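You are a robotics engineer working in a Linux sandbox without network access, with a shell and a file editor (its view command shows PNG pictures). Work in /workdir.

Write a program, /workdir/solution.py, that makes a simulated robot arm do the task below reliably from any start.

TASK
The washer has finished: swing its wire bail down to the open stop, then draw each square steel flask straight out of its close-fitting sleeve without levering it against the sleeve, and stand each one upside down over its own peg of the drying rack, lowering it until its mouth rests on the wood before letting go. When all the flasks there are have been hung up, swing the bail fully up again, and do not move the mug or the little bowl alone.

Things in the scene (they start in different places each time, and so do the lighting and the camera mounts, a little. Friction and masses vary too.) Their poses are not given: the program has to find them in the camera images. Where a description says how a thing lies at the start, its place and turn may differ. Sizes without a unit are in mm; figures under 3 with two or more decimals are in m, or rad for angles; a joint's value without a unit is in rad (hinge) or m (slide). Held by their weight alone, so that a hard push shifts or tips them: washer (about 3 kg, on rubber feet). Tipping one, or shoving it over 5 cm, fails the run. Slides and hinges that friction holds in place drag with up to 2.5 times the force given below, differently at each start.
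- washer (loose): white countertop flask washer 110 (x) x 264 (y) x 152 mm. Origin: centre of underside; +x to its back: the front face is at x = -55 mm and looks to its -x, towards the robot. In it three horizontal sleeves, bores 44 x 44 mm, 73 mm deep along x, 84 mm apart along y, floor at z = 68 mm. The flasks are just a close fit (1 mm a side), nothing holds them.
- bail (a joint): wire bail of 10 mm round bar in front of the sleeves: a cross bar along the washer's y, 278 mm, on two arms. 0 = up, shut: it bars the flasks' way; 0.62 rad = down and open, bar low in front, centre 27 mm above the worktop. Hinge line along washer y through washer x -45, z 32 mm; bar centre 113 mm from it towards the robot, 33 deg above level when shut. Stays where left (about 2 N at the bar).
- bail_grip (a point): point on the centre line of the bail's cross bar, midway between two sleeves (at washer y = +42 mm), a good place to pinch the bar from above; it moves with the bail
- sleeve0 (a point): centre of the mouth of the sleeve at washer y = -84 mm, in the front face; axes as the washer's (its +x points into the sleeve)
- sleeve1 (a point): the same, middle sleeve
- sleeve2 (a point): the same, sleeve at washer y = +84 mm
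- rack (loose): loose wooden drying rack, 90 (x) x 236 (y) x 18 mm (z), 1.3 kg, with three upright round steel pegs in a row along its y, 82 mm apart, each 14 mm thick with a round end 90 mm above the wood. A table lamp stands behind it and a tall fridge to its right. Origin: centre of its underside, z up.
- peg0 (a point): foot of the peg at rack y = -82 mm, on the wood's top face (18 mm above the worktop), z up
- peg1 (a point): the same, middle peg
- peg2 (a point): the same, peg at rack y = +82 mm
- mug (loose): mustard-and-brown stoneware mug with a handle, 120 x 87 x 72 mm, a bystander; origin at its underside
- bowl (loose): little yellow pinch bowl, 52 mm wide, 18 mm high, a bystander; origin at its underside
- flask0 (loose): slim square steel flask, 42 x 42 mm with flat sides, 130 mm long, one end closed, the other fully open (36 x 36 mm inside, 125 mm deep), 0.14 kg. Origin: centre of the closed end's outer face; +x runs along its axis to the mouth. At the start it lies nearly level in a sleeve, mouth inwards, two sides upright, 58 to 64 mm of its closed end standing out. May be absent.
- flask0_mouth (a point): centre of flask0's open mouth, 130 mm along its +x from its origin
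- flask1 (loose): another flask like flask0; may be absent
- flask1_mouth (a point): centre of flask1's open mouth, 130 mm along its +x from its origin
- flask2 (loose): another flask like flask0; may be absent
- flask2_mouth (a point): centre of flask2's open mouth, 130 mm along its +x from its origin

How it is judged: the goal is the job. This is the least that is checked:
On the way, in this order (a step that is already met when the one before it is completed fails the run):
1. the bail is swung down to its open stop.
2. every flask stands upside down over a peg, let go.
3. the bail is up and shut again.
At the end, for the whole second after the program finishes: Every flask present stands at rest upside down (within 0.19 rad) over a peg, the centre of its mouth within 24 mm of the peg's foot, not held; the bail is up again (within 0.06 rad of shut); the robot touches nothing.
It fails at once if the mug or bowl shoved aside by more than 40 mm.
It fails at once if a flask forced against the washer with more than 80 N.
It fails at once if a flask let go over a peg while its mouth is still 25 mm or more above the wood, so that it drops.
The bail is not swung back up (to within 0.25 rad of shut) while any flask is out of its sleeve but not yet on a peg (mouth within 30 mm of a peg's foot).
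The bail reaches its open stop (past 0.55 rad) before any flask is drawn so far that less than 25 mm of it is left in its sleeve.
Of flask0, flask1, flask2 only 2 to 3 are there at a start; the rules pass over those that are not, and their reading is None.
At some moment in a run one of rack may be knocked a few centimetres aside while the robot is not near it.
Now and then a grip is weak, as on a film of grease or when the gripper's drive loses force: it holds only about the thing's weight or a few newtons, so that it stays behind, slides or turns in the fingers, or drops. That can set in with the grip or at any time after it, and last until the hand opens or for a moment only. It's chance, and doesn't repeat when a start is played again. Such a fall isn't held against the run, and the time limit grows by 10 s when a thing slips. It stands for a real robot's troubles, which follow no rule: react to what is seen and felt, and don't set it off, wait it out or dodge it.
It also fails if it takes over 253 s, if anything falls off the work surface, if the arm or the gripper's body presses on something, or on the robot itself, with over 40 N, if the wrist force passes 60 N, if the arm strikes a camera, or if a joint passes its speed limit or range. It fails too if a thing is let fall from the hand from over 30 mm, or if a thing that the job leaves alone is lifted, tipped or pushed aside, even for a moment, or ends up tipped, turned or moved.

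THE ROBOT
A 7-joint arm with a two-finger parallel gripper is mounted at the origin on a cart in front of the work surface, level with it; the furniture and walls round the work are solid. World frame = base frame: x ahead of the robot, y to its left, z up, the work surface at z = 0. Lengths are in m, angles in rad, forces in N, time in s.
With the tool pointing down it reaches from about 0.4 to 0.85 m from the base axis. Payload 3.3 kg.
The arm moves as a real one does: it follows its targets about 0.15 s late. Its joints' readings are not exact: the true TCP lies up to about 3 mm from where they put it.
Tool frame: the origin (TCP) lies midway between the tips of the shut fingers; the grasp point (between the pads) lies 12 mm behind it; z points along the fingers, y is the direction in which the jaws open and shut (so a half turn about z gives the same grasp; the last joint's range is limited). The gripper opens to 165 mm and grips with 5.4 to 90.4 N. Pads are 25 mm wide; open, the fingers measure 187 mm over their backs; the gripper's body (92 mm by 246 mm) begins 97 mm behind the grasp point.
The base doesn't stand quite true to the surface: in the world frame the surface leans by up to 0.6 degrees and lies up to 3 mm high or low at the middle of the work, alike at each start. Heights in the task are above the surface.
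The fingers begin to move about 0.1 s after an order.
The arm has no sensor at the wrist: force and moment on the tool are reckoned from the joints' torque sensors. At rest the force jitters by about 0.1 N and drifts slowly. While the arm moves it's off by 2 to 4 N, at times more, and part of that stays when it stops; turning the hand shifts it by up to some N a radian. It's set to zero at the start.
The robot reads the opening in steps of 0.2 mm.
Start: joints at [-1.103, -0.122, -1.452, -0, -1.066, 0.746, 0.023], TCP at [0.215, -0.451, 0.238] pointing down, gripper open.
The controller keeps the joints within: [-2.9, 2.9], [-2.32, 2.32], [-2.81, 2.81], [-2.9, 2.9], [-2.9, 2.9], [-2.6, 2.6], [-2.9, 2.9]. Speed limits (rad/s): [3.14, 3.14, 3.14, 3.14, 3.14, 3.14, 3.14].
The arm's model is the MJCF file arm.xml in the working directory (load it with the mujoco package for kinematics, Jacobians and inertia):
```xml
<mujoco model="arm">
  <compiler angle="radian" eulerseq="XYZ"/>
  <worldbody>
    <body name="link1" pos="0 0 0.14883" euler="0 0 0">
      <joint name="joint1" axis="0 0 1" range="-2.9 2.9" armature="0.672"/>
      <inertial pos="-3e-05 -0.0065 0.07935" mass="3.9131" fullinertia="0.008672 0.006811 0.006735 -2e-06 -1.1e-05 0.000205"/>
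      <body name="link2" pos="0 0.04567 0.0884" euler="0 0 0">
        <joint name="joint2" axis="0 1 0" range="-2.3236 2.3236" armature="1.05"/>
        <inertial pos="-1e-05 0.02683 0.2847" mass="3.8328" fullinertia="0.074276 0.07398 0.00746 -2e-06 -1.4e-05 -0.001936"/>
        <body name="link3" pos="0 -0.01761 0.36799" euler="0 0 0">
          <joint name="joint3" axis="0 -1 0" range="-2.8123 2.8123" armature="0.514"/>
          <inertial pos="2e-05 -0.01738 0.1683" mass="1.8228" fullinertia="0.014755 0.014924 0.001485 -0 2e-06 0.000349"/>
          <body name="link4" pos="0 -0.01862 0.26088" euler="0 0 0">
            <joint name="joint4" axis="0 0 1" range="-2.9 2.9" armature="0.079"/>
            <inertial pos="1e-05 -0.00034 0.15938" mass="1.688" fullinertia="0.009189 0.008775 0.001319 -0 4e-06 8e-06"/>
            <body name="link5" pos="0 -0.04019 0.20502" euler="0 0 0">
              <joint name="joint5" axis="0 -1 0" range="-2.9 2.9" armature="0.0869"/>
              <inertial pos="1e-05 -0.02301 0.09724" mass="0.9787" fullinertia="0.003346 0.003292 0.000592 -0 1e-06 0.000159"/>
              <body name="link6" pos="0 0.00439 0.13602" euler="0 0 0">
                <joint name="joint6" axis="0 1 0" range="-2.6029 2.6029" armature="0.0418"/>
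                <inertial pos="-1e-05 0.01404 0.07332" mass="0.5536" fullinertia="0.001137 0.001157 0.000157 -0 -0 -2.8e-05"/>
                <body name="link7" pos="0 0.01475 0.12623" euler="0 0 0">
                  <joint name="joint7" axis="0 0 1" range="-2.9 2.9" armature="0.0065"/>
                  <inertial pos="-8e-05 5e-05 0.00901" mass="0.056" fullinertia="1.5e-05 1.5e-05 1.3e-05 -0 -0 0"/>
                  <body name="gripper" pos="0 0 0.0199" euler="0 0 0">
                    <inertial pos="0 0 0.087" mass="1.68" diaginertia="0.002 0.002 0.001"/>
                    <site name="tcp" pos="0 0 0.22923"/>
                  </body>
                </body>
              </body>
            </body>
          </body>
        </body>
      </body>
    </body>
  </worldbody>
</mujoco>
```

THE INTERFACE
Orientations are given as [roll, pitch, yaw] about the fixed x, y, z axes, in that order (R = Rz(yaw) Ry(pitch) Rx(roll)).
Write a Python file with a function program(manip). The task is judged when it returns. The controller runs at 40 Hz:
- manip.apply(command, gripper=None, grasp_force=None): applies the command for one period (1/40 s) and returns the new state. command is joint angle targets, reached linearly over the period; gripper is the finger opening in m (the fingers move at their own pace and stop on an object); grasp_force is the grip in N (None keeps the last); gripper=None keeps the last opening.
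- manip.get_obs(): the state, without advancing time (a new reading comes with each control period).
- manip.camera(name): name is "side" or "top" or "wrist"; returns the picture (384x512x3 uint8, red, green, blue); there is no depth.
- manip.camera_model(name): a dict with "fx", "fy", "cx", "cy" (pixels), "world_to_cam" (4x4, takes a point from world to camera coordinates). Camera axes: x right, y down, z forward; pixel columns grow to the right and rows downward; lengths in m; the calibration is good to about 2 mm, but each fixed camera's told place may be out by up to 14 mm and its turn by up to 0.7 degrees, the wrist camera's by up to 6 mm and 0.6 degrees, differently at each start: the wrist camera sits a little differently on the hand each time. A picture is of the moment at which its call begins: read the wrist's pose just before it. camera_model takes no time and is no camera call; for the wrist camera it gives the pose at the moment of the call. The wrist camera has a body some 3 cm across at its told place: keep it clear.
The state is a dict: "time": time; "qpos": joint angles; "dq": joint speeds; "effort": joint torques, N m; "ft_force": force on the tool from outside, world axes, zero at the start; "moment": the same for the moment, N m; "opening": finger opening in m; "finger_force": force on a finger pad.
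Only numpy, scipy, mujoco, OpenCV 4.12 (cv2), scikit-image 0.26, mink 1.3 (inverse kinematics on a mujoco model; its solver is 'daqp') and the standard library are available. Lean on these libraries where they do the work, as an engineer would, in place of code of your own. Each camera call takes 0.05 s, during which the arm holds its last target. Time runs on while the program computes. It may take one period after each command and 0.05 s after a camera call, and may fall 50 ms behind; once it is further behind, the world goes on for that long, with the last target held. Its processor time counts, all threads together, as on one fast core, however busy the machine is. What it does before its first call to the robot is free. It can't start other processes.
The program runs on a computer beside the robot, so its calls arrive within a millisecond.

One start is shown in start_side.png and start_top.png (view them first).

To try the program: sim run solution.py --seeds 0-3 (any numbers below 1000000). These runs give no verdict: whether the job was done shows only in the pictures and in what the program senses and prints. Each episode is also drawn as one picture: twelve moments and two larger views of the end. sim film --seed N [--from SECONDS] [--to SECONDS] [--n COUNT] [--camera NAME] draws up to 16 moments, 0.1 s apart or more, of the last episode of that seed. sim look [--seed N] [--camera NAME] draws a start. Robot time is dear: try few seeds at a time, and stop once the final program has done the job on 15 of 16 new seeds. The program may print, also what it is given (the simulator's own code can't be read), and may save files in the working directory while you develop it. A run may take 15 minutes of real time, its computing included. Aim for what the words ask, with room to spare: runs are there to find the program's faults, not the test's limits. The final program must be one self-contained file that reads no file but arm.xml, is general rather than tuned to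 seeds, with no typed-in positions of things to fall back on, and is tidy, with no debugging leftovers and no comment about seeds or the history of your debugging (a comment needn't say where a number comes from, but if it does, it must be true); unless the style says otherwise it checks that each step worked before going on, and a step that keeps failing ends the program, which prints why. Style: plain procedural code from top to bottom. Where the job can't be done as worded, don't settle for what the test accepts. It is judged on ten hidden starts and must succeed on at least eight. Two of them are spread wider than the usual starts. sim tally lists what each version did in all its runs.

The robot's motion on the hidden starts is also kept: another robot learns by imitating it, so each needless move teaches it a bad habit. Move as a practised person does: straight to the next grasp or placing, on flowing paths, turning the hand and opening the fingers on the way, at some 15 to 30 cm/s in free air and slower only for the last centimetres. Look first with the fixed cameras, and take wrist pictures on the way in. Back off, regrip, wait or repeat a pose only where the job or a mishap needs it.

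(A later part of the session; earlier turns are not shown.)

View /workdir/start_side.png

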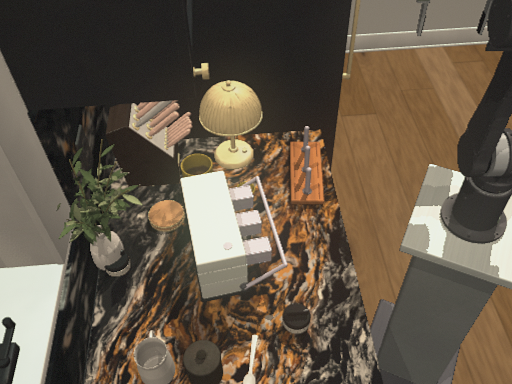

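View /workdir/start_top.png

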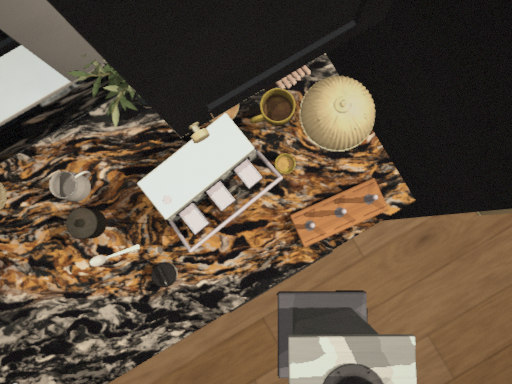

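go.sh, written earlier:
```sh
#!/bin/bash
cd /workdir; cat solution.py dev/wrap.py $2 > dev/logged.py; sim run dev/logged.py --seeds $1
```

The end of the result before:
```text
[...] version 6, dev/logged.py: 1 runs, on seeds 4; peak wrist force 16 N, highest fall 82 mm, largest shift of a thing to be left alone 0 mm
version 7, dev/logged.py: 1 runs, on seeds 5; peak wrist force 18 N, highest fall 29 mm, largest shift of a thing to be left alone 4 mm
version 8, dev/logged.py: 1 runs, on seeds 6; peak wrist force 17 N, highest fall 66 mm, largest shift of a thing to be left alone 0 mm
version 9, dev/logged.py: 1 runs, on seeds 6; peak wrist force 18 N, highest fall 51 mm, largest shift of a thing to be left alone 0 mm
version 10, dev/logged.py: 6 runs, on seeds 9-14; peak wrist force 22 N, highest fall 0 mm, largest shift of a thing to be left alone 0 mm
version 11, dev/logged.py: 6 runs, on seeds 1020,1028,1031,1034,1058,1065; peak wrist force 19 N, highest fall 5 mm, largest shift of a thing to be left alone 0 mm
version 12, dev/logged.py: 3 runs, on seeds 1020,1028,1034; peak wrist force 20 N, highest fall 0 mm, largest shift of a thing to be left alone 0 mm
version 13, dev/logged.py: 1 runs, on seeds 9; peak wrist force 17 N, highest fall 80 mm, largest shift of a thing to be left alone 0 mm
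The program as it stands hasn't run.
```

```bash
cd /workdir && time python dev/dry2.py 1 14 2>&1 | tail -20; ls pics | grep '_5.png'; sim film --seed 5 --n 6 --camera top
```

```text
1 Done T36.2 v 1.8 j7 -2.1 0.1 gap 0.005 (18.5, ('rack3', 'hand7')) err 0.0000 elbow 0.40 u 0.54 ['p0 t45 h135', 'p1 t45 h135', 'p2 t45 h145']
14 Done T36.9 v 1.7 j7 -2.2 0.1 gap -0.003 (22.5, ('washer0', 'hand1')) err 0.0000 elbow 0.40 u 0.55 ['p0 t45 h129', 'p2 t53 h139', 'p1 t53 h129']
film_25_5.png
film_29_5.png
picture: /workdir/pics/part_4_5.png

real	0m9.423s
user	0m9.541s
sys	0m0.385s
```

View /workdir/pics/part_4_5.png

View /workdir/pics/film_25_5.png

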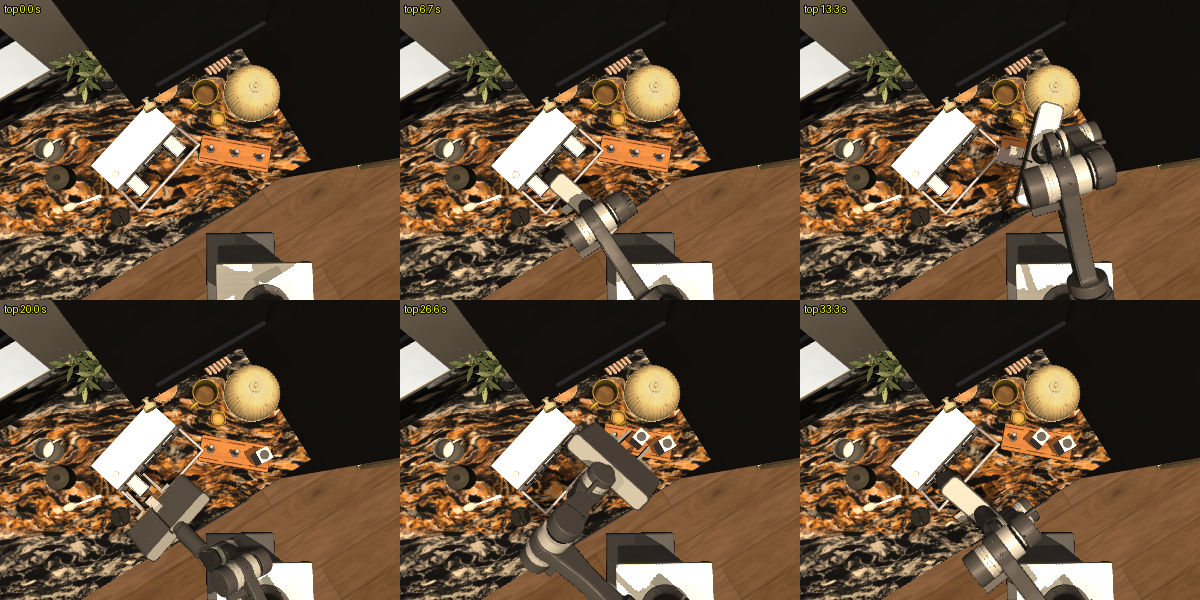

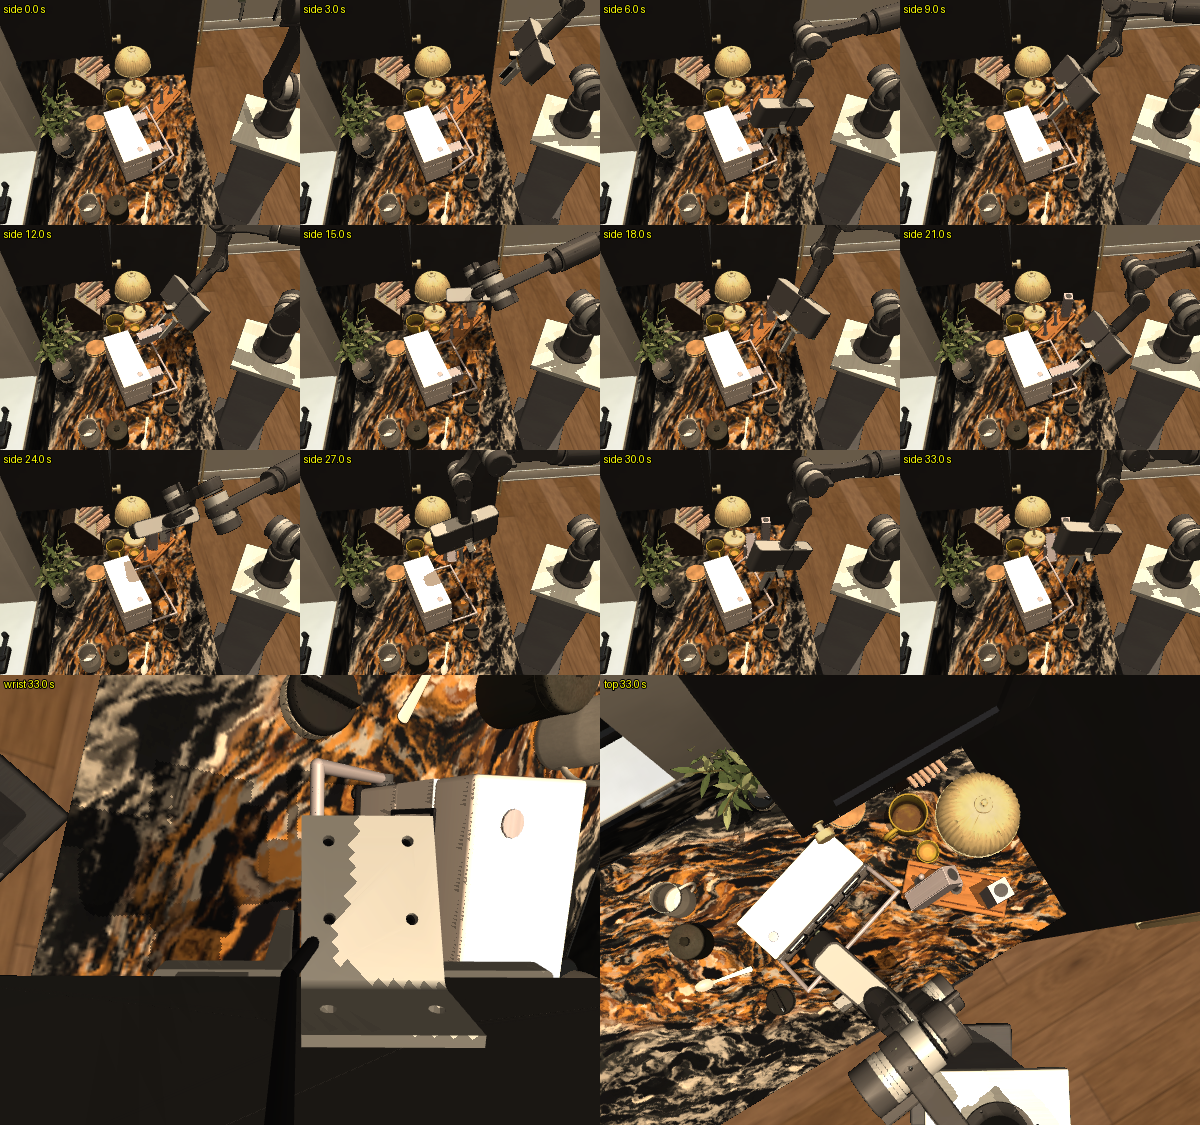

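```bash
cd /workdir && cat > /tmp/e.py <<'EOF'
import sys; sys.path.insert(0,'dev')
from ed import *
p='solution.py'
setfn(p,'track_rack','''def track_rack(s, views):
    """Refine the rack where it was, or else look for it some centimetres aside. False if it isn't seen."""
    was = s.pose["rack"]
    shifts = [(0, 0, 0)] + [(0.03 * np.cos(way), 0.03 * np.sin(way), 0) for way in np.arange(6) * np.pi / 3]
    seen = rack_in_place(s, views) or locate(
        s, "rack", [was @ frame(shift) for shift in shifts], [0.012, 0.012, 0, 0, 0, 0.06], [views], 0.5)
    distance = np.linalg.norm(s.pose["rack"][:2, 3] - was[:2, 3])
    if distance > 0.01:
        tell(s, f"the rack has moved by {1000 * distance:.0f} mm")
    return seen
''')
rep(p,'''        s.firm = False
        return True
''','''        tell(s, "the grip has gone weak")
        s.firm = False
        return True
''',1)
rep(p,'''            mishaps += 1
''','''            tell(s, "a flask got away or needs a fresh grip")
            mishaps += 1
''',1)
rep(p,'''# ---------------------------------------------------------------- geometry
''','''def tell(s, mishap):
    """Let the operator know of a mishap."""
    print(f"At {s.obs['time']:.1f} s {mishap}.")


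# ---------------------------------------------------------------- geometry
''',1)
EOF
python /tmp/e.py && sed -n 52,68p solution.py && time sim run solution.py --seeds 100-103
```

```text
SLOT = {name: slice(6 * i, 6 * i + 6)
        for i, name in enumerate(("top", "side", "wrist", "washer", "rack"))}
ARM_ERROR = [0.0008] * 3 + [0.001, 0.001, 0.002]  # how far a thing may seem to shift between arm poses
LIGHT, WOOD, STEEL = range(3)  # a picture's channels
RANDOM = np.random.default_rng(0)


def tell(s, mishap):
    """Let the operator know of a mishap."""
    print(f"At {s.obs['time']:.1f} s {mishap}.")


# ---------------------------------------------------------------- geometry

def frame(position=(0, 0, 0), turn=(0, 0, 0)):
    """4x4 pose from a position and a rotation vector."""
    pose = np.eye(4)
seed 100: ran (43.38 s, 0.28 s of it while the program computed)
  peaks (forces smoothed over 0.04 s; joint_speed as a share of its limit): {'wrist_N': 18.24, 'joint_speed': 0.62}
  printed:
    At 2.5 s the rack has moved by 13 mm.
    At 19.4 s the grip has gone weak.
    At 19.6 s a flask got away or needs a fresh grip.
    At 19.8 s the rack has moved by 11 mm.
    At 24.4 s the rack has moved by 13 mm.
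    Done: every flask is on a peg and the bail is shut.
seed 101: ran (33.25 s, 0.2 s of it while the program computed)
  peaks (forces smoothed over 0.04 s; joint_speed as a share of its limit): {'wrist_N': 16.1, 'joint_speed': 0.63}
  printed:
    At 31.1 s the rack has moved by 21 mm.
    Done: every flask is on a peg and the bail is shut.
seed 102: ran (45.08 s, 0.16 s of it while the program computed)
  peaks (forces smoothed over 0.04 s; joint_speed as a share of its limit): {'wrist_N': 20.27, 'joint_speed': 0.61}
  printed:
    At 2.6 s the rack has moved by 14 mm.
    Done: every flask is on a peg and the bail is shut.
seed 103: ran (44.44 s, 0.29 s of it while the program computed)
  peaks (forces smoothed over 0.04 s; joint_speed as a share of its limit): {'wrist_N': 17.18, 'joint_speed': 0.64}
  printed:
    At 2.5 s the rack has moved by 23 mm.
    At 34.9 s the rack has moved by 23 mm.
    Done: every flask is on a peg and the bail is shut.
seed 100 drawn, picture: /workdir/pics/film_51_100.png
seed 101 drawn, picture: /workdir/pics/film_51_101.png
seed 102 drawn, picture: /workdir/pics/film_51_102.png
seed 103 drawn, picture: /workdir/pics/film_51_103.png
4 run

real	3m40.922s
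user	0m0.070s
sys	0m0.013s
```

View /workdir/pics/film_51_100.png

```bash
cd /workdir && (cd dev && python ends.py 100 101 102 103); sim film --seed 100 --from 17 --to 27 --n 16 --camera top
```

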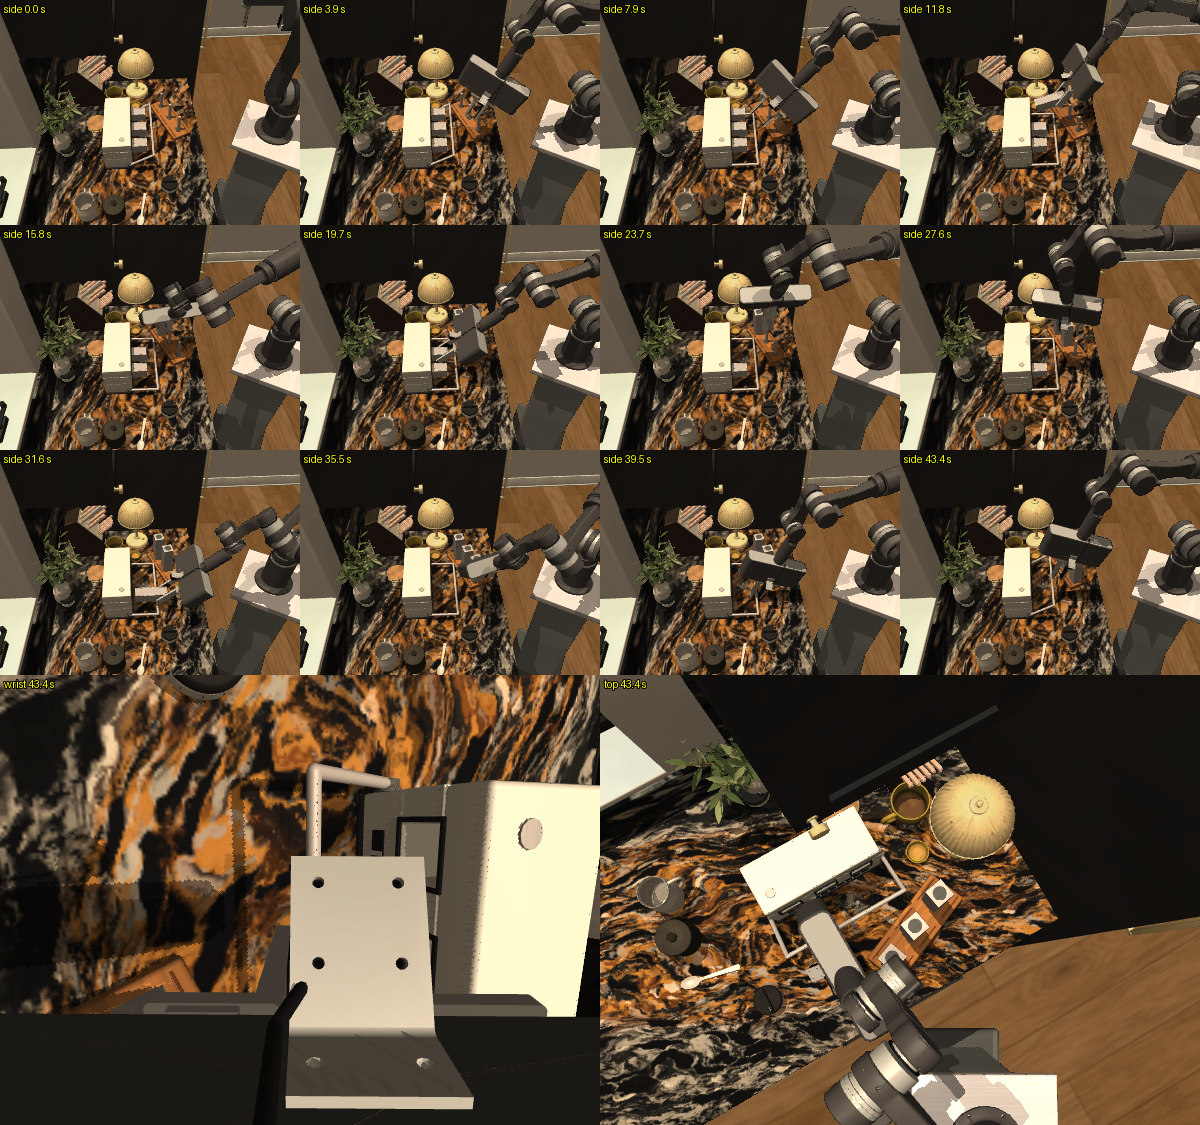

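```text
picture: /workdir/pics/part_5_100.png
```

View /workdir/pics/part_5_100.png

View /workdir/dev/e.png

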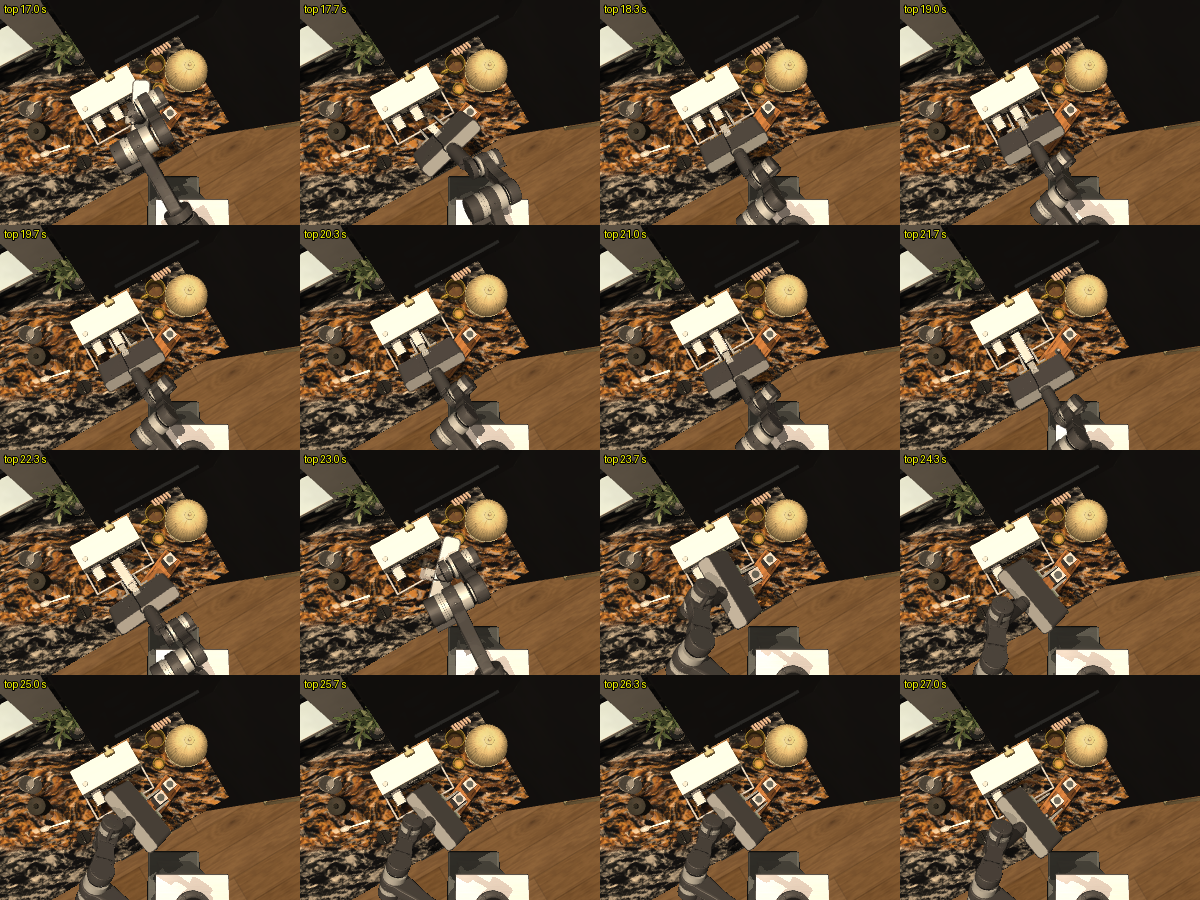

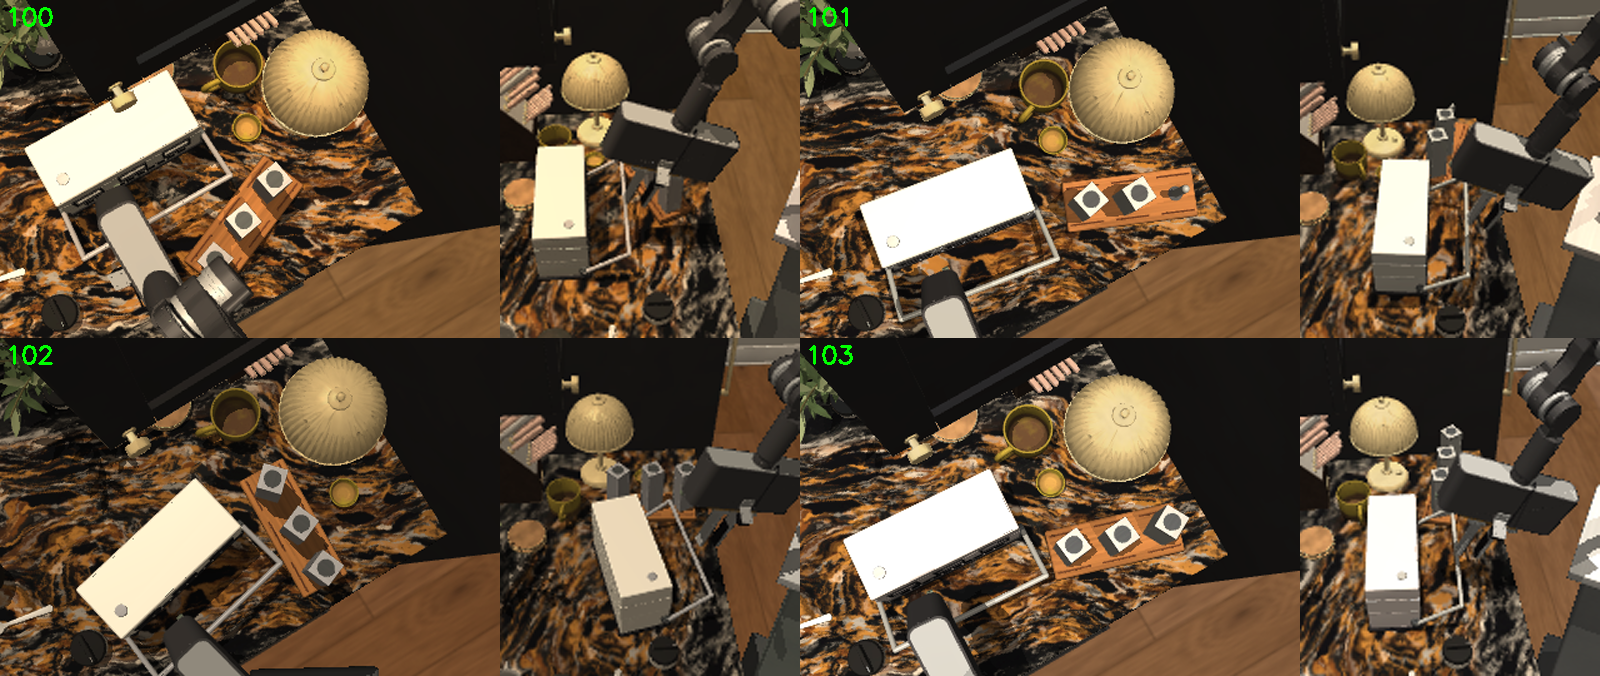

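```bash
cd /workdir && cat > /tmp/e.py <<'EOF'
import sys; sys.path.insert(0,'dev')
from ed import *
p='solution.py'
rep(p,'''f"the rack has moved by {1000 * distance:.0f} mm"''','''f"the rack is found {1000 * distance:.0f} mm from where it was thought to be"''',1)
rep(p,'''def tell(s, mishap):
    """Let the operator know of a mishap."""
    print(f"At {s.obs['time']:.1f} s {mishap}.")
''','''def tell(s, news):
    """Let the operator know of something unexpected."""
    print(f"At {s.obs['time']:.1f} s {news}.")
''',1)
EOF
python /tmp/e.py && awk 'length>120' solution.py; md5sum solution.py; sim run solution.py --seeds 104-107 && cd dev && python ends.py 104 105 106 107
```

```text
30d1c96efe430af42eab7c080436c899  solution.py
seed 104: ran (44.93 s, 0.28 s of it while the program computed)
  peaks (forces smoothed over 0.04 s; joint_speed as a share of its limit): {'wrist_N': 17.19, 'joint_speed': 0.62}
  printed:
    At 2.6 s the rack is found 14 mm from where it was thought to be.
    At 15.3 s a flask got away or needs a fresh grip.
    At 30.6 s the grip has gone weak.
    At 30.9 s a flask got away or needs a fresh grip.
    At 31.1 s the rack is found 28 mm from where it was thought to be.
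    Done: every flask is on a peg and the bail is shut.
seed 105: ran (31.71 s, 0.11 s of it while the program computed)
  peaks (forces smoothed over 0.04 s; joint_speed as a share of its limit): {'wrist_N': 21.39, 'joint_speed': 0.6}
  printed:
    At 2.5 s the rack is found 12 mm from where it was thought to be.
    Done: every flask is on a peg and the bail is shut.
seed 106: ran (42.18 s, 0.11 s of it while the program computed)
  peaks (forces smoothed over 0.04 s; joint_speed as a share of its limit): {'wrist_N': 17.0, 'joint_speed': 0.63}
  printed:
    Done: every flask is on a peg and the bail is shut.
seed 107: ran (40.78 s, 0.08 s of it while the program computed)
  peaks (forces smoothed over 0.04 s; joint_speed as a share of its limit): {'wrist_N': 17.12, 'joint_speed': 0.53}
  printed:
    At 19.8 s the rack is found 17 mm from where it was thought to be.
    Done: every flask is on a peg and the bail is shut.
seed 104 drawn, picture: /workdir/pics/film_55_104.png
seed 105 drawn, picture: /workdir/pics/film_55_105.png
seed 106 drawn, picture: /workdir/pics/film_55_106.png
seed 107 drawn, picture: /workdir/pics/film_55_107.png
4 run
```

```bash
cd /workdir && sim film --seed 104 --from 12.5 --to 17 --n 16 --camera wrist; sim film --seed 104 --from 12.5 --to 18 --n 12 --camera side
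```

View /workdir/dev/e.png

```text
picture: /workdir/pics/part_6_104.png
picture: /workdir/pics/part_7_104.png
```

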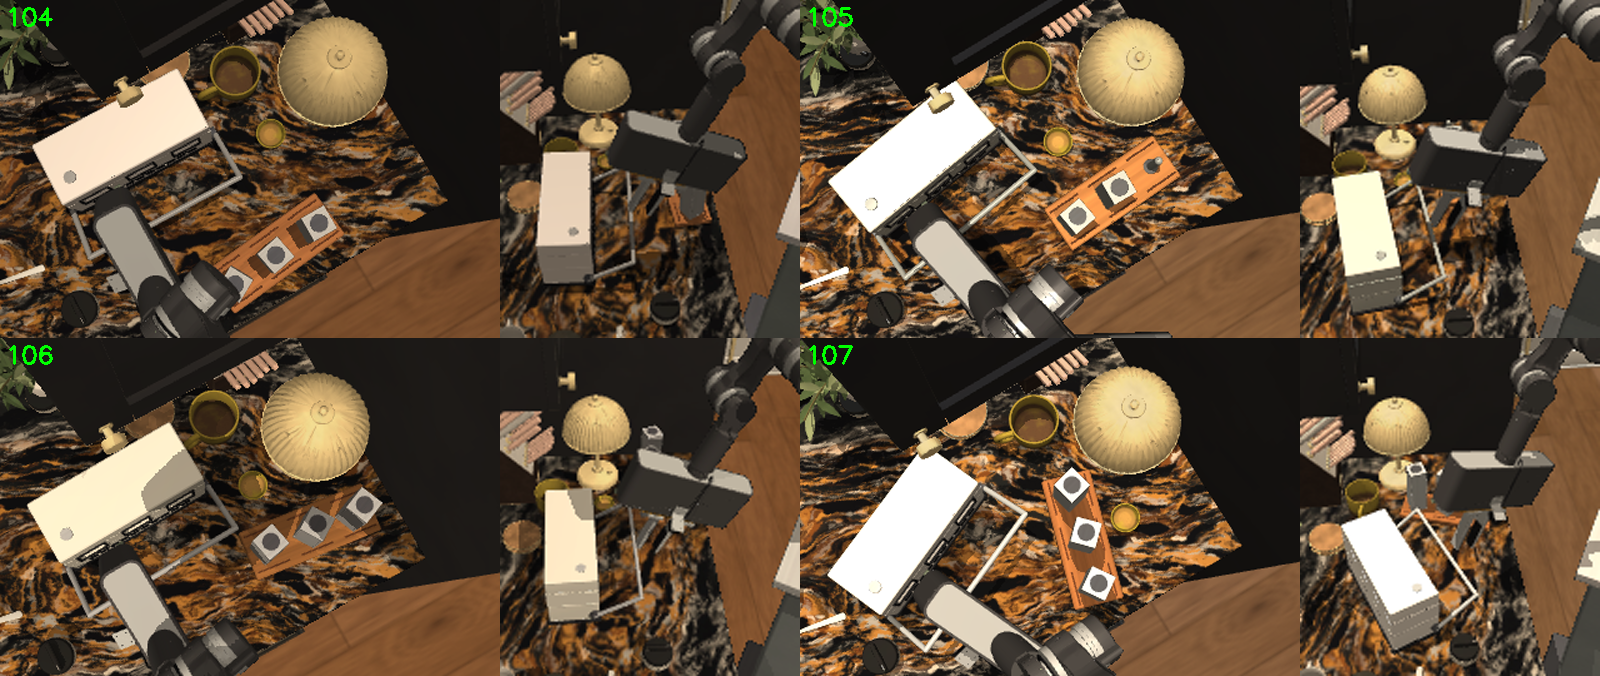

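View /workdir/pics/part_6_104.png

View /workdir/pics/part_7_104.png

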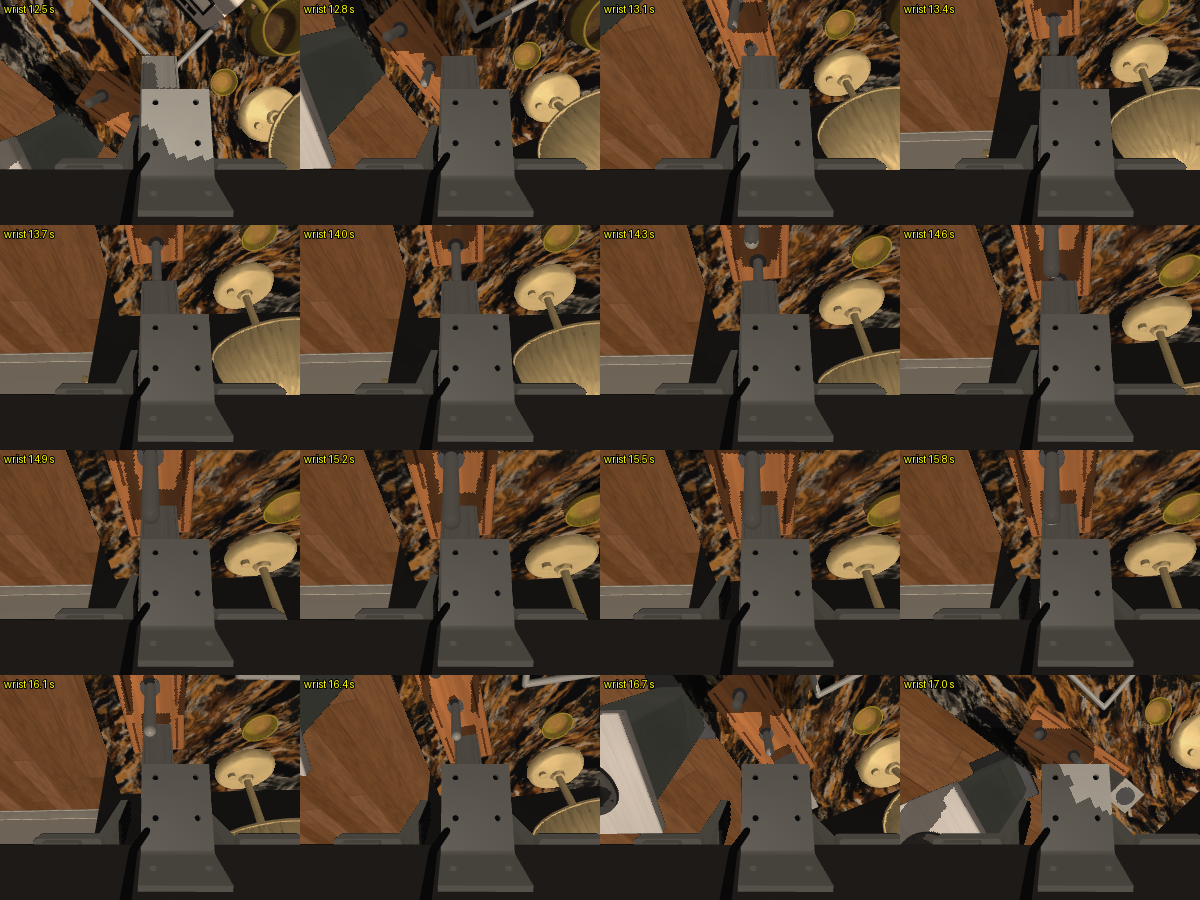

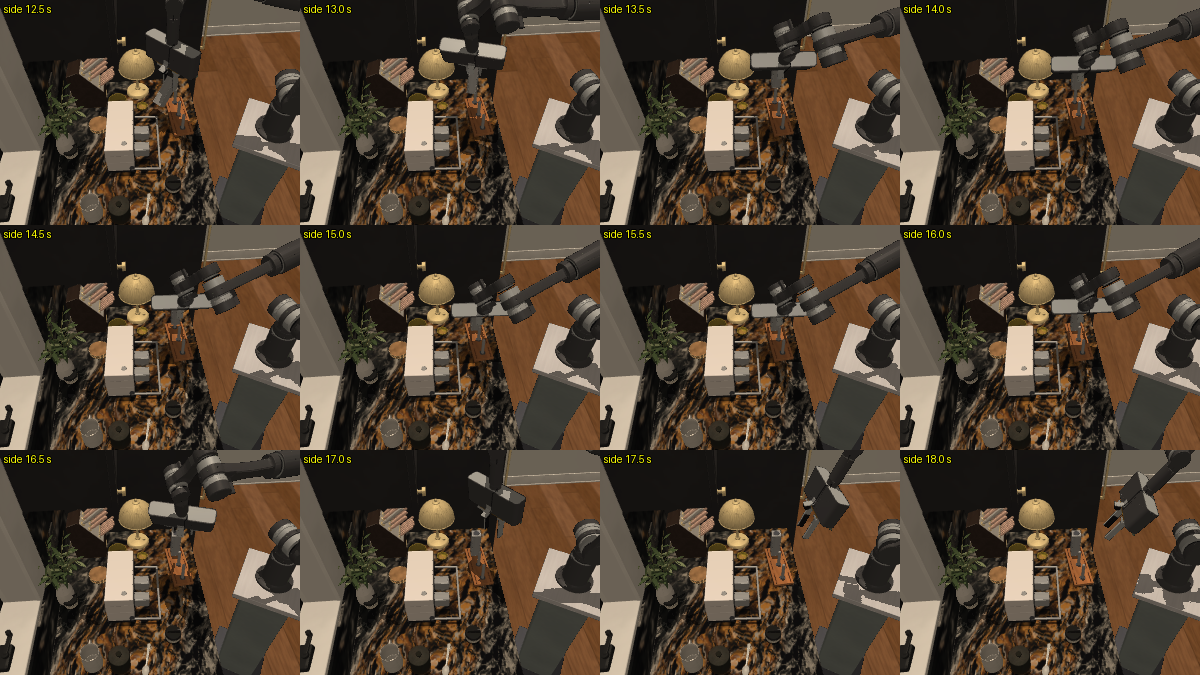

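```bash
cd /workdir && dev/go.sh 104 | sed 's/np.float64//g'; ls dev/data | grep v2_ | tr '\n' ' '; cat dev/t25.py | head -40
```

```text
seed 104: ran (42.08 s, 0.08 s of it while the program computed)
  peaks (forces smoothed over 0.04 s; joint_speed as a share of its limit): {'wrist_N': 16.37, 'joint_speed': 0.62}
  printed:
      0.1 #3 survey [0, 1, 2] washer [0.572 0.391] 28 rack [0.413 0.126] 35
    At 2.5 s the rack is found 14 mm from where it was thought to be.
      2.5 #4   track_rack ['wrist'] True [  3.8 -13.2  -2. ] 0.1
      6.7 #9 swing_bail 0.620
     11.0 #13 draw_flask (0, 0) True [30.  -2.6 44.8]
     15.1 #17  lower_flask True [ 0.2  0.5 -1.7] [30.  -2.4 44.6] turn 118
     20.3 #22 draw_flask (1, 1) True [30.  -3.2 45.1]
     24.5 #26  lower_flask True [ 0.3  0.8 -0.5] [30.  -2.8 44.9] turn 128
    At 29.8 s the rack is found 28 mm from where it was thought to be.
     29.8 #30  track_rack ['top'] True [-11.3  25.7   0.2] 0.4
     29.8 #31 draw_flask (2, 2) True [30. -3. 45.]
     34.3 #35  lower_flask True [-0.   1.1 -0. ] [30.  -3.4 45.3] turn 148
     40.0 #40 swing_bail 0.020
    Done: every flask is on a peg and the bail is shut.
    T 40.6 F 19 dq 1.94 dips stalls
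    dev/data/v2_5872.pkl
seed 104 drawn, picture: /workdir/pics/film_56_104.png
1 run
v2_0388a.pkl v2_0393.pkl v2_0698.pkl v2_1448.pkl v2_2237.pkl v2_2237c.pkl v2_2465.pkl v2_2552.pkl v2_3253.pkl v2_5049.pkl v2_5357.pkl v2_5872.pkl v2_7267.pkl v2_7727a.pkl v2_7727b.pkl v2_8235.pkl v2_8484a.pkl v2_9670.pkl v2_9771.pkl v2_9795.pkl from rk import *
rng=np.random.default_rng(1);res={};tt={}
for c,(n,i,k,s,vs,peg) in enumerate(cases()):
    if k=='M' or c%4!=int(sys.argv[1]): continue
    p0,c0=dict(s.pose),s.covariance.copy();o=[];P0=S.peg_point(s,peg)
    for j in range(7):
        a=rng.uniform(0,6.28);d=rng.uniform(.010,.045)*(j>0);s.pose={**p0,'rack':p0['rack']@S.frame((d*np.cos(a),d*np.sin(a),0),(0,0,rng.normal(0,.05)*(j>0)))};s.covariance=c0.copy();P1=S.peg_point(s,peg)
        t=time.process_time();S.track_rack(s,vs);tt.setdefault((k,j>0),[]).append(time.process_time()-t);e=np.linalg.norm(S.peg_point(s,peg)-P0)*1000;stay=np.linalg.norm(S.peg_point(s,peg)-P1)<1e-6
        o.append(-1 if stay else round(e));res.setdefault(k,[]).append(o[-1])
    if max(o)>5 or min(o)<0: print(n,i,k,peg,o)
print({k:(len(v),'stay',int(np.sum(np.array(v)<0)),'wrong',int(np.sum(np.array(v)>5))) for k,v in res.items()},{k:round(float(np.mean(v)),2) for k,v in tt.items()})
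```

```bash
cd /workdir/dev && cat rk.py; ls *.py | tr '\n' ' '; sed -n 1,60p replay.py 2>/dev/null
```

```text
from show import *
def cases():
  for f in sorted(glob.glob('dev/data/v2_*.pkl')):
    n=f[9:-4];log,pics=load(n)
    if n[-1] in 'ab': continue
    for i,p in enumerate(pics[:-5]):
        w=p['where']
        if p['cam']=='wrist' and w=='hang_flask' and pics[i+1]['cam']=='top' and pics[i+1]['where']=='hang_flask': ii=[i,i+1]+([i+2] if pics[i+2]['cam']=='side' else []);k='H%d'%len(ii)
        elif p['cam']=='wrist' and w=='hang_flask/lower_flask': ii=[i];k='M'
        elif p['cam']=='top' and w=='draw_flask': ii=[i];k='D'
        else: continue
        s,vs=restore(pics,ii);nxt=pics[ii[-1]+1]['state'];s.pose,s.covariance=dict(nxt['pose']),nxt['covariance'].copy()
        m=(vs[0].hand@S.held_frame(s.grip)@[.13,0,0,1])[:3];peg=min(set(range(3))-set(s.pegs),key=lambda k:np.linalg.norm(S.peg_point(s,k)-m))
        yield n,i,k,s,vs,peg
calib.py coarse.py common.py dry.py dry2.py dry3.py dry4.py ed.py ends.py explore.py fault.py grab.py kin.py logged.py p1_head.py p3.py pick.py rk.py sheet.py show.py solution_before_tidy.py speed.py t1.py t10.py t11.py t12.py t13.py t14.py t15.py t16.py t17.py t18.py t19.py t2.py t20.py t21.py t22.py t23.py t24.py t25.py t26.py t3.py t4.py t5.py t6.py t7.py t8.py t9.py v1.py verbose.py viz.py wrap.py
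```

```bash
cd /workdir && cat dev/show.py | head -30; cat > dev/t27.py <<'EOF'
from show import *
import cv2
def fit(s,w,grips,vis):
    rim = np.c_[np.full(13, .13), np.linspace(-0.018, 0.018, 13), np.full(13, 0.0205), np.ones(13)]
    pts=(w.hand @ S.held_frame(grips) @ rim.T).transpose(0, 2, 1)[..., :3]
    pixels = S.project(s, w, pts)
    beyond, within, deeper = (np.sqrt(S.sample(w.image, pixels + (0, down))) for down in (-1.5, 1.5, 4.5))
    contrast = np.linalg.norm(within - beyond, axis=-1) - 2 * np.linalg.norm(within - deeper, axis=-1)
    steel = np.minimum(2 * S.sample(w.channels[S.STEEL], pixels + (0, 3)), 1)
    clear = pixels[..., 1] < S.project(s, w, S.moved(w.hand, S.BRACKET_HOLES))[:, 1].min() - 30
    m=(np.tanh(np.maximum(contrast, 0) / 0.05) * steel * clear)
    shown=S.in_sight(s,w,pts[len(pts)//2],'held')
    return m.mean(axis=1),(m*shown).sum(axis=1)/max(shown.sum(),4),shown.sum(),pixels[len(pts)//2],m
ims=[]
for f in sorted(glob.glob('dev/data/v2_*.pkl')):
    n=f[9:-4];log,pics=load(n)
    for i,p in enumerate(pics[:-3]):
        if p['cam']=='wrist' and p['where']=='hang_flask' and p['state']['grip'] is None:
            s,vs=restore(pics,[i]);g=pics[i-1]['state']['grip']
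            d=np.arange(-5, 5.1, 0.25);grips=g+d[:,None]*[0,-.00085,np.radians(.5)]
            a,b,k,px,m=fit(s,vs[0],grips,1);a=a-.04*abs(d);b=b-.04*abs(d)
            print(n,i,'old %.2f new %.2f shown %d at %.1f tilt %.0f'%(a.max(),b.max(),k,d[b.argmax()],np.degrees(g[2])),(m[b.argmax()]*9.9).astype(int))
            if a.max()<.65:
                u,v=px.mean(0).astype(int);im=cv2.resize(p['img'][max(v-45,0):v+45,u-60:u+60,::-1],(480,360));ims.append(cv2.putText(im,'%s %d'%(n,i),(5,25),0,.8,(0,255,0),2))
from viz import sheet
sheet(ims,'dev/w.png',3)
EOF
PYTHONPATH=dev:. python dev/t27.py
```

```text
import sys;sys.path.insert(0,'/workdir');from common import *
from viz import *
import solution as S,time,copy
def load(n): return pickle.load(open(f'/workdir/dev/data/{n}.pkl' if n[0]=='v' else f'/workdir/dev/data/run_{n}.pkl','rb'))
def restore(pics,ii,keep=None):
    s=S.start(Fake(pics[:3]+[pics[i] for i in ii]));S.survey(s);st=copy.deepcopy(pics[ii[0]]['state'])
    if isinstance(st['sleeves'],list): st['sleeves']={i:S.FLASK_END_X for i in st['sleeves']};st['bail']=.62
    s.__dict__.update(st);return s,[S.take_picture(s,pics[i]['cam']) for i in ii]
def trace(log,t0,t1,step=3):
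    for q,h,g,f,o in [l for l in log if t0<=l[4]['time']<=t1][::step]:
        T=fk(o['qpos'])@S.frame((0,0,-.012));H=S.hand_frame(h);R=S.frame(turn=(0,0,h[3]))[:3,:3]
        print('%.2f'%o['time'],(h[:3]*1000).round(1),np.degrees(h[3:]).round(),'err',((T-H)[:3,3]@R*1000).round(1),'F',(o['ft_force']@R).round(1),'op %.1f ff %.1f'%(o['opening']*1000,o['finger_force']))
if __name__=='__main__':
    log,pics=load(sys.argv[1]);trace(log,*map(float,sys.argv[2:4]),*map(int,sys.argv[4:5]))
Traceback (most recent call last):
  File "/workdir/dev/t27.py", line 1, in <module>
    from show import *
  File "/workdir/dev/show.py", line 1, in <module>
    import sys;sys.path.insert(0,'/workdir');from common import *
                                             ^^^^^^^^^^^^^^^^^^^^
  File "/workdir/dev/common.py", line 1, in <module>
    import pickle,glob,cv2,numpy as np,mujoco
ModuleNotFoundError: No module named 'cv2'
```

```bash
cd /workdir && echo $PYTHONPATH; python dev/t27.py
```

```text
v2_0388a 17 old 0.99 new 0.99 shown 13 at -0.2 tilt 45 [9 9 9 9 9 9 9 9 9 9 9 9 9]
v2_0388a 28 old 0.75 new 0.75 shown 13 at 4.2 tilt 38 [0 9 9 9 9 9 9 9 9 9 9 9 9]
v2_0393 15 old 0.99 new 0.99 shown 13 at 0.2 tilt 45 [9 9 9 9 9 9 9 9 9 9 9 9 9]
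v2_0393 23 old 0.70 new 0.00 shown 0 at 0.0 tilt 45 [9 9 9 9 9 9 9 9 9 0 0 0 0]
v2_0393 41 old 1.00 new 1.00 shown 13 at 0.0 tilt 45 [9 9 9 9 9 9 9 9 9 9 9 9 9]
v2_0698 15 old 0.51 new 0.98 shown 6 at -0.2 tilt 37 [9 9 3 0 0 0 0 2 0 9 9 9 9]
v2_0698 23 old 0.79 new 1.00 shown 10 at 0.0 tilt 60 [0 0 2 9 9 9 9 9 9 9 9 9 9]
v2_1448 16 old 0.98 new 0.98 shown 13 at 0.5 tilt 45 [9 9 9 9 9 9 9 9 9 9 9 9 9]
v2_1448 24 old 1.00 new 1.00 shown 13 at 0.0 tilt 46 [9 9 9 9 9 9 9 9 9 9 9 9 9]
v2_1448 32 old 0.88 new 0.88 shown 13 at 1.0 tilt 46 [9 9 9 9 9 9 9 9 9 9 9 9 0]
v2_2237 15 old 1.00 new 0.00 shown 0 at 0.0 tilt 45 [9 9 9 9 9 9 9 9 9 9 9 9 9]
v2_2237 23 old 0.72 new 0.94 shown 10 at -0.2 tilt 46 [0 0 0 5 9 9 9 9 9 9 9 9 9]
v2_2237 31 old 1.00 new 1.00 shown 13 at 0.0 tilt 46 [9 9 9 9 9 9 9 9 9 9 9 9 9]
v2_2237c 47 old 0.67 new 0.98 shown 9 at -0.5 tilt 43 [0 0 0 0 9 9 9 9 9 9 9 9 9]
v2_2237c 56 old 0.99 new 0.99 shown 13 at 0.0 tilt 45 [9 9 9 9 9 9 9 9 9 9 9 9 9]
v2_2465 16 old 0.98 new 0.00 shown 0 at 0.0 tilt 44 [8 6 7 7 7 1 2 1 0 1 2 0 9]
v2_2465 24 old 0.98 new 0.98 shown 13 at -0.5 tilt 45 [9 9 9 9 9 9 9 9 9 9 9 9 9]
v2_2552 17 old 1.00 new 1.00 shown 13 at 0.0 tilt 30 [9 9 9 9 9 9 9 9 9 9 9 9 9]
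v2_2552 26 old 0.84 new 0.99 shown 11 at 0.0 tilt 45 [0 0 9 9 9 9 9 9 9 9 9 9 9]
v2_3253 16 old 1.00 new 1.00 shown 13 at 0.0 tilt 46 [9 9 9 9 9 9 9 9 9 9 9 9 9]
v2_3253 24 old 0.69 new 1.00 shown 9 at 0.0 tilt 46 [0 0 0 0 9 9 9 9 9 9 9 9 9]
v2_3253 32 old 0.97 new 0.97 shown 13 at -0.8 tilt 45 [9 9 9 9 9 9 9 9 9 9 9 9 9]
v2_5049 19 old 0.98 new 0.98 shown 13 at -0.5 tilt 45 [9 9 9 9 9 9 9 9 9 9 9 9 9]
v2_5049 31 old 0.99 new 0.99 shown 13 at -0.2 tilt 46 [9 9 9 9 9 9 9 9 9 9 9 9 9]
v2_5049 43 old 0.99 new 0.99 shown 13 at -0.2 tilt 45 [9 9 9 9 9 9 9 9 9 9 9 9 9]
v2_5357 17 old 0.39 new 0.86 shown 6 at 0.5 tilt 46 [9 9 9 9 9 2 0 0 0 0 0 0 0]
v2_5357 25 old 1.00 new 1.00 shown 13 at 0.0 tilt 46 [9 9 9 9 9 9 9 9 9 9 9 9 9]
v2_5357 33 old 1.00 new 1.00 shown 13 at 0.0 tilt 47 [9 9 9 9 9 9 9 9 9 9 9 9 9]
v2_5872 17 old 0.46 new 0.00 shown 0 at 0.0 tilt 45 [9 9 9 9 9 9 0 0 0 0 0 0 0]
v2_5872 26 old 0.61 new 0.98 shown 8 at 0.0 tilt 45 [0 0 0 0 0 8 9 9 9 9 9 9 9]
v2_5872 35 old 0.99 new 0.99 shown 13 at -0.2 tilt 45 [9 9 9 9 9 9 9 9 9 9 9 9 9]
v2_7267 15 old 1.00 new 1.00 shown 13 at 0.0 tilt 45 [9 9 9 9 9 9 9 9 9 9 9 9 9]
v2_7267 23 old 0.54 new 1.00 shown 6 at 0.0 tilt 45 [9 9 9 9 9 9 9 0 0 0 0 0 0]
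v2_7267 31 old 1.00 new 0.00 shown 0 at 0.0 tilt 44 [9 9 9 9 9 9 9 9 9 9 9 9 9]
v2_7727a 18 old 0.99 new 0.99 shown 13 at 0.2 tilt 48 [9 9 9 9 9 9 9 9 9 9 9 9 9]
v2_7727a 39 old 0.82 new 0.97 shown 9 at -0.8 tilt 43 [9 9 9 9 9 9 9 9 9 9 9 0 0]
v2_7727a 80 old 0.70 new 0.70 shown 13 at -0.2 tilt 45 [0 0 9 9 9 9 9 9 9 9 8 3 1]
v2_7727b 18 old 0.08 new 0.08 shown 13 at 0.2 tilt 46 [8 0 0 0 0 0 0 0 0 0 0 0 0]
v2_7727b 26 old 0.46 new 0.00 shown 0 at 0.0 tilt 45 [9 9 9 9 9 9 0 0 0 0 0 0 0]
v2_7727b 34 old 0.91 new 0.91 shown 13 at 0.0 tilt 45 [9 9 9 9 9 9 9 9 9 9 9 9 0]
v2_8235 17 old 0.89 new 0.89 shown 13 at -2.5 tilt 71 [9 9 9 9 9 9 9 9 9 9 9 9 9]
v2_8235 26 old 0.85 new 0.85 shown 13 at -3.8 tilt 72 [9 9 9 9 9 9 9 9 9 9 9 9 9]
v2_8235 35 old 0.99 new 0.99 shown 13 at -0.2 tilt 37 [9 9 9 9 9 9 9 9 9 9 9 9 9]
v2_8484a 17 old 1.00 new 1.00 shown 13 at 0.0 tilt 46 [9 9 9 9 9 9 9 9 9 9 9 9 9]
v2_8484a 46 old 1.00 new 1.00 shown 13 at 0.0 tilt 40 [9 9 9 9 9 9 9 9 9 9 9 9 9]
v2_8484a 54 old 1.00 new 1.00 shown 13 at 0.0 tilt 35 [9 9 9 9 9 9 9 9 9 9 9 9 9]
v2_9670 15 old 0.96 new 0.96 shown 13 at -0.8 tilt 45 [9 9 9 9 9 9 9 9 9 9 9 9 9]
v2_9670 23 old 0.97 new 0.00 shown 0 at 0.0 tilt 37 [0 0 0 0 0 0 0 0 0 0 0 0 0]
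v2_9771 15 old 0.97 new 0.97 shown 13 at 0.5 tilt 45 [9 9 9 9 9 9 9 9 9 9 9 9 9]
v2_9771 23 old 0.54 new 0.87 shown 8 at 0.0 tilt 37 [0 0 0 0 0 0 9 9 9 9 9 9 9]
v2_9795 15 old 0.99 new 0.00 shown 0 at 0.0 tilt 44 [9 9 9 9 9 9 9 9 9 9 9 9 9]
v2_9795 23 old 0.99 new 0.99 shown 13 at 0.2 tilt 46 [9 9 9 9 9 9 9 9 9 9 9 9 9]
v2_9795 31 old 0.98 new 0.98 shown 13 at 0.5 tilt 45 [9 9 9 9 9 9 9 9 9 9 9 9 9]
```

```bash
cd /workdir && cp solution.py dev/solution_v15.py && cat > /tmp/e.py <<'EOF'
import sys; sys.path.insert(0,'dev')
from ed import *
p='solution.py'
rep(p,'''FLASK_LENGTH, FLASK_WIDTH = 0.130, 0.042
''','''FLASK_LENGTH, FLASK_WIDTH = 0.130, 0.042
FLASK_RIM = np.linspace((FLASK_LENGTH, -0.018, 0.0205), (FLASK_LENGTH, 0.018, 0.0205), 13)  # the mouth's upper edge
''',1)
rep(p,'''    rim = np.c_[np.full(13, FLASK_LENGTH), np.linspace(-0.018, 0.018, 13), np.full(13, 0.0205), np.ones(13)]
''','''    rim = np.c_[FLASK_RIM, np.ones(len(FLASK_RIM))]
''',1)
setfn(p,'rim_grip','''def rim_grip(s, wrist, grip):
    """The grip close to `grip` that puts the flask's rim where the wrist picture shows it, or None.

    Another peg may hide a part of the rim, and only the rest is expected to show.
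    """
    degrees = np.arange(-5, 5.1, 0.25)
    grips = grip + degrees[:, None] * [0, -0.00085, np.radians(0.5)]
    shown = in_sight(s, wrist, moved(wrist.hand @ held_frame(grip), FLASK_RIM - (0.008, 0, 0)), "held")
    fits = rim_fit(s, wrist, grips) / max(shown.mean(), 0.45) - 0.04 * abs(degrees)
    return grips[fits.argmax()] if fits.max() > 0.45 else None
''')
EOF
python /tmp/e.py; awk 'length>120' solution.py; cat > dev/t27.py <<'EOF'
from show import *
for f in sorted(glob.glob('dev/data/v2_*.pkl')):
    n=f[9:-4];log,pics=load(n)
    for i,p in enumerate(pics[:-3]):
        if p['cam']=='wrist' and p['where'] in('hang_flask','draw_flask'):
            g=p['state']['grip'];k='held'
            if g is None: g=pics[i-1]['state']['grip'];k='free'
            if g is None: continue
            s,vs=restore(pics,[i]);w=vs[0]
            d=np.arange(-5, 5.1, 0.25);grips=g+d[:,None]*[0,-.00085,np.radians(.5)]
            sh=S.in_sight(s,w,S.moved(w.hand@S.held_frame(g),S.FLASK_RIM-(.008,0,0)),'held').mean()
            r=S.rim_fit(s,w,grips);a=r-.04*abs(d);b=r/max(sh,.45)-.04*abs(d)
            if sh<1 or a.max()<.6: print(n,i,p['where'],k,'old %.2f new %.2f shown %.2f at %.1f/%.1f tilt %.0f'%(a.max(),b.max(),sh,d[a.argmax()],d[b.argmax()],np.degrees(g[2])),S.rim_grip(s,w,g) is not None)
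EOF
python dev/t27.py
```

```text
v2_0393 23 hang_flask free old 0.70 new 1.01 shown 0.69 at 0.0/0.0 tilt 45 True
v2_0698 15 hang_flask free old 0.51 new 0.67 shown 0.77 at -0.8/-0.8 tilt 37 True
v2_0698 23 hang_flask free old 0.79 new 1.02 shown 0.77 at 0.0/0.0 tilt 60 True
v2_2237 23 hang_flask free old 0.72 new 0.94 shown 0.77 at -0.2/-0.8 tilt 46 True
v2_2237c 26 hang_flask held old 0.19 new 0.19 shown 1.00 at -0.8/-0.8 tilt 45 False
v2_2237c 47 hang_flask free old 0.67 new 0.98 shown 0.69 at -0.5/-0.5 tilt 43 True
v2_2552 26 hang_flask free old 0.84 new 1.00 shown 0.85 at 0.0/0.0 tilt 45 True
v2_3253 24 hang_flask free old 0.69 new 1.00 shown 0.69 at 0.0/0.0 tilt 46 True
v2_3253 29 hang_flask held old 0.57 new 0.57 shown 1.00 at 0.0/0.0 tilt 45 True
v2_5357 17 hang_flask free old 0.39 new 0.86 shown 0.46 at 0.2/0.5 tilt 46 True
v2_5357 22 hang_flask held old 0.55 new 0.55 shown 1.00 at 1.0/1.0 tilt 45 True
v2_5872 17 hang_flask free old 0.46 new 1.02 shown 0.38 at 0.0/0.0 tilt 45 True
v2_5872 26 hang_flask free old 0.61 new 0.99 shown 0.62 at 0.0/0.0 tilt 45 True
v2_5872 31 hang_flask held old 0.59 new 0.59 shown 1.00 at 0.5/0.5 tilt 45 True
v2_7267 23 hang_flask free old 0.54 new 1.17 shown 0.46 at 0.0/0.0 tilt 45 True
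v2_7727a 23 hang_flask held old 0.08 new 0.08 shown 1.00 at 0.0/0.0 tilt 45 False
v2_7727a 39 hang_flask free old 0.82 new 1.19 shown 0.69 at -0.8/-0.8 tilt 43 True
v2_7727b 18 hang_flask free old 0.08 new 0.08 shown 1.00 at 0.2/0.2 tilt 46 False
v2_7727b 26 hang_flask free old 0.46 new 1.00 shown 0.46 at 0.0/0.0 tilt 45 True
v2_8484a 30 hang_flask held old 0.28 new 0.28 shown 1.00 at 0.5/0.5 tilt 44 False
v2_9771 23 hang_flask free old 0.54 new 0.87 shown 0.62 at 0.0/0.0 tilt 37 True
```

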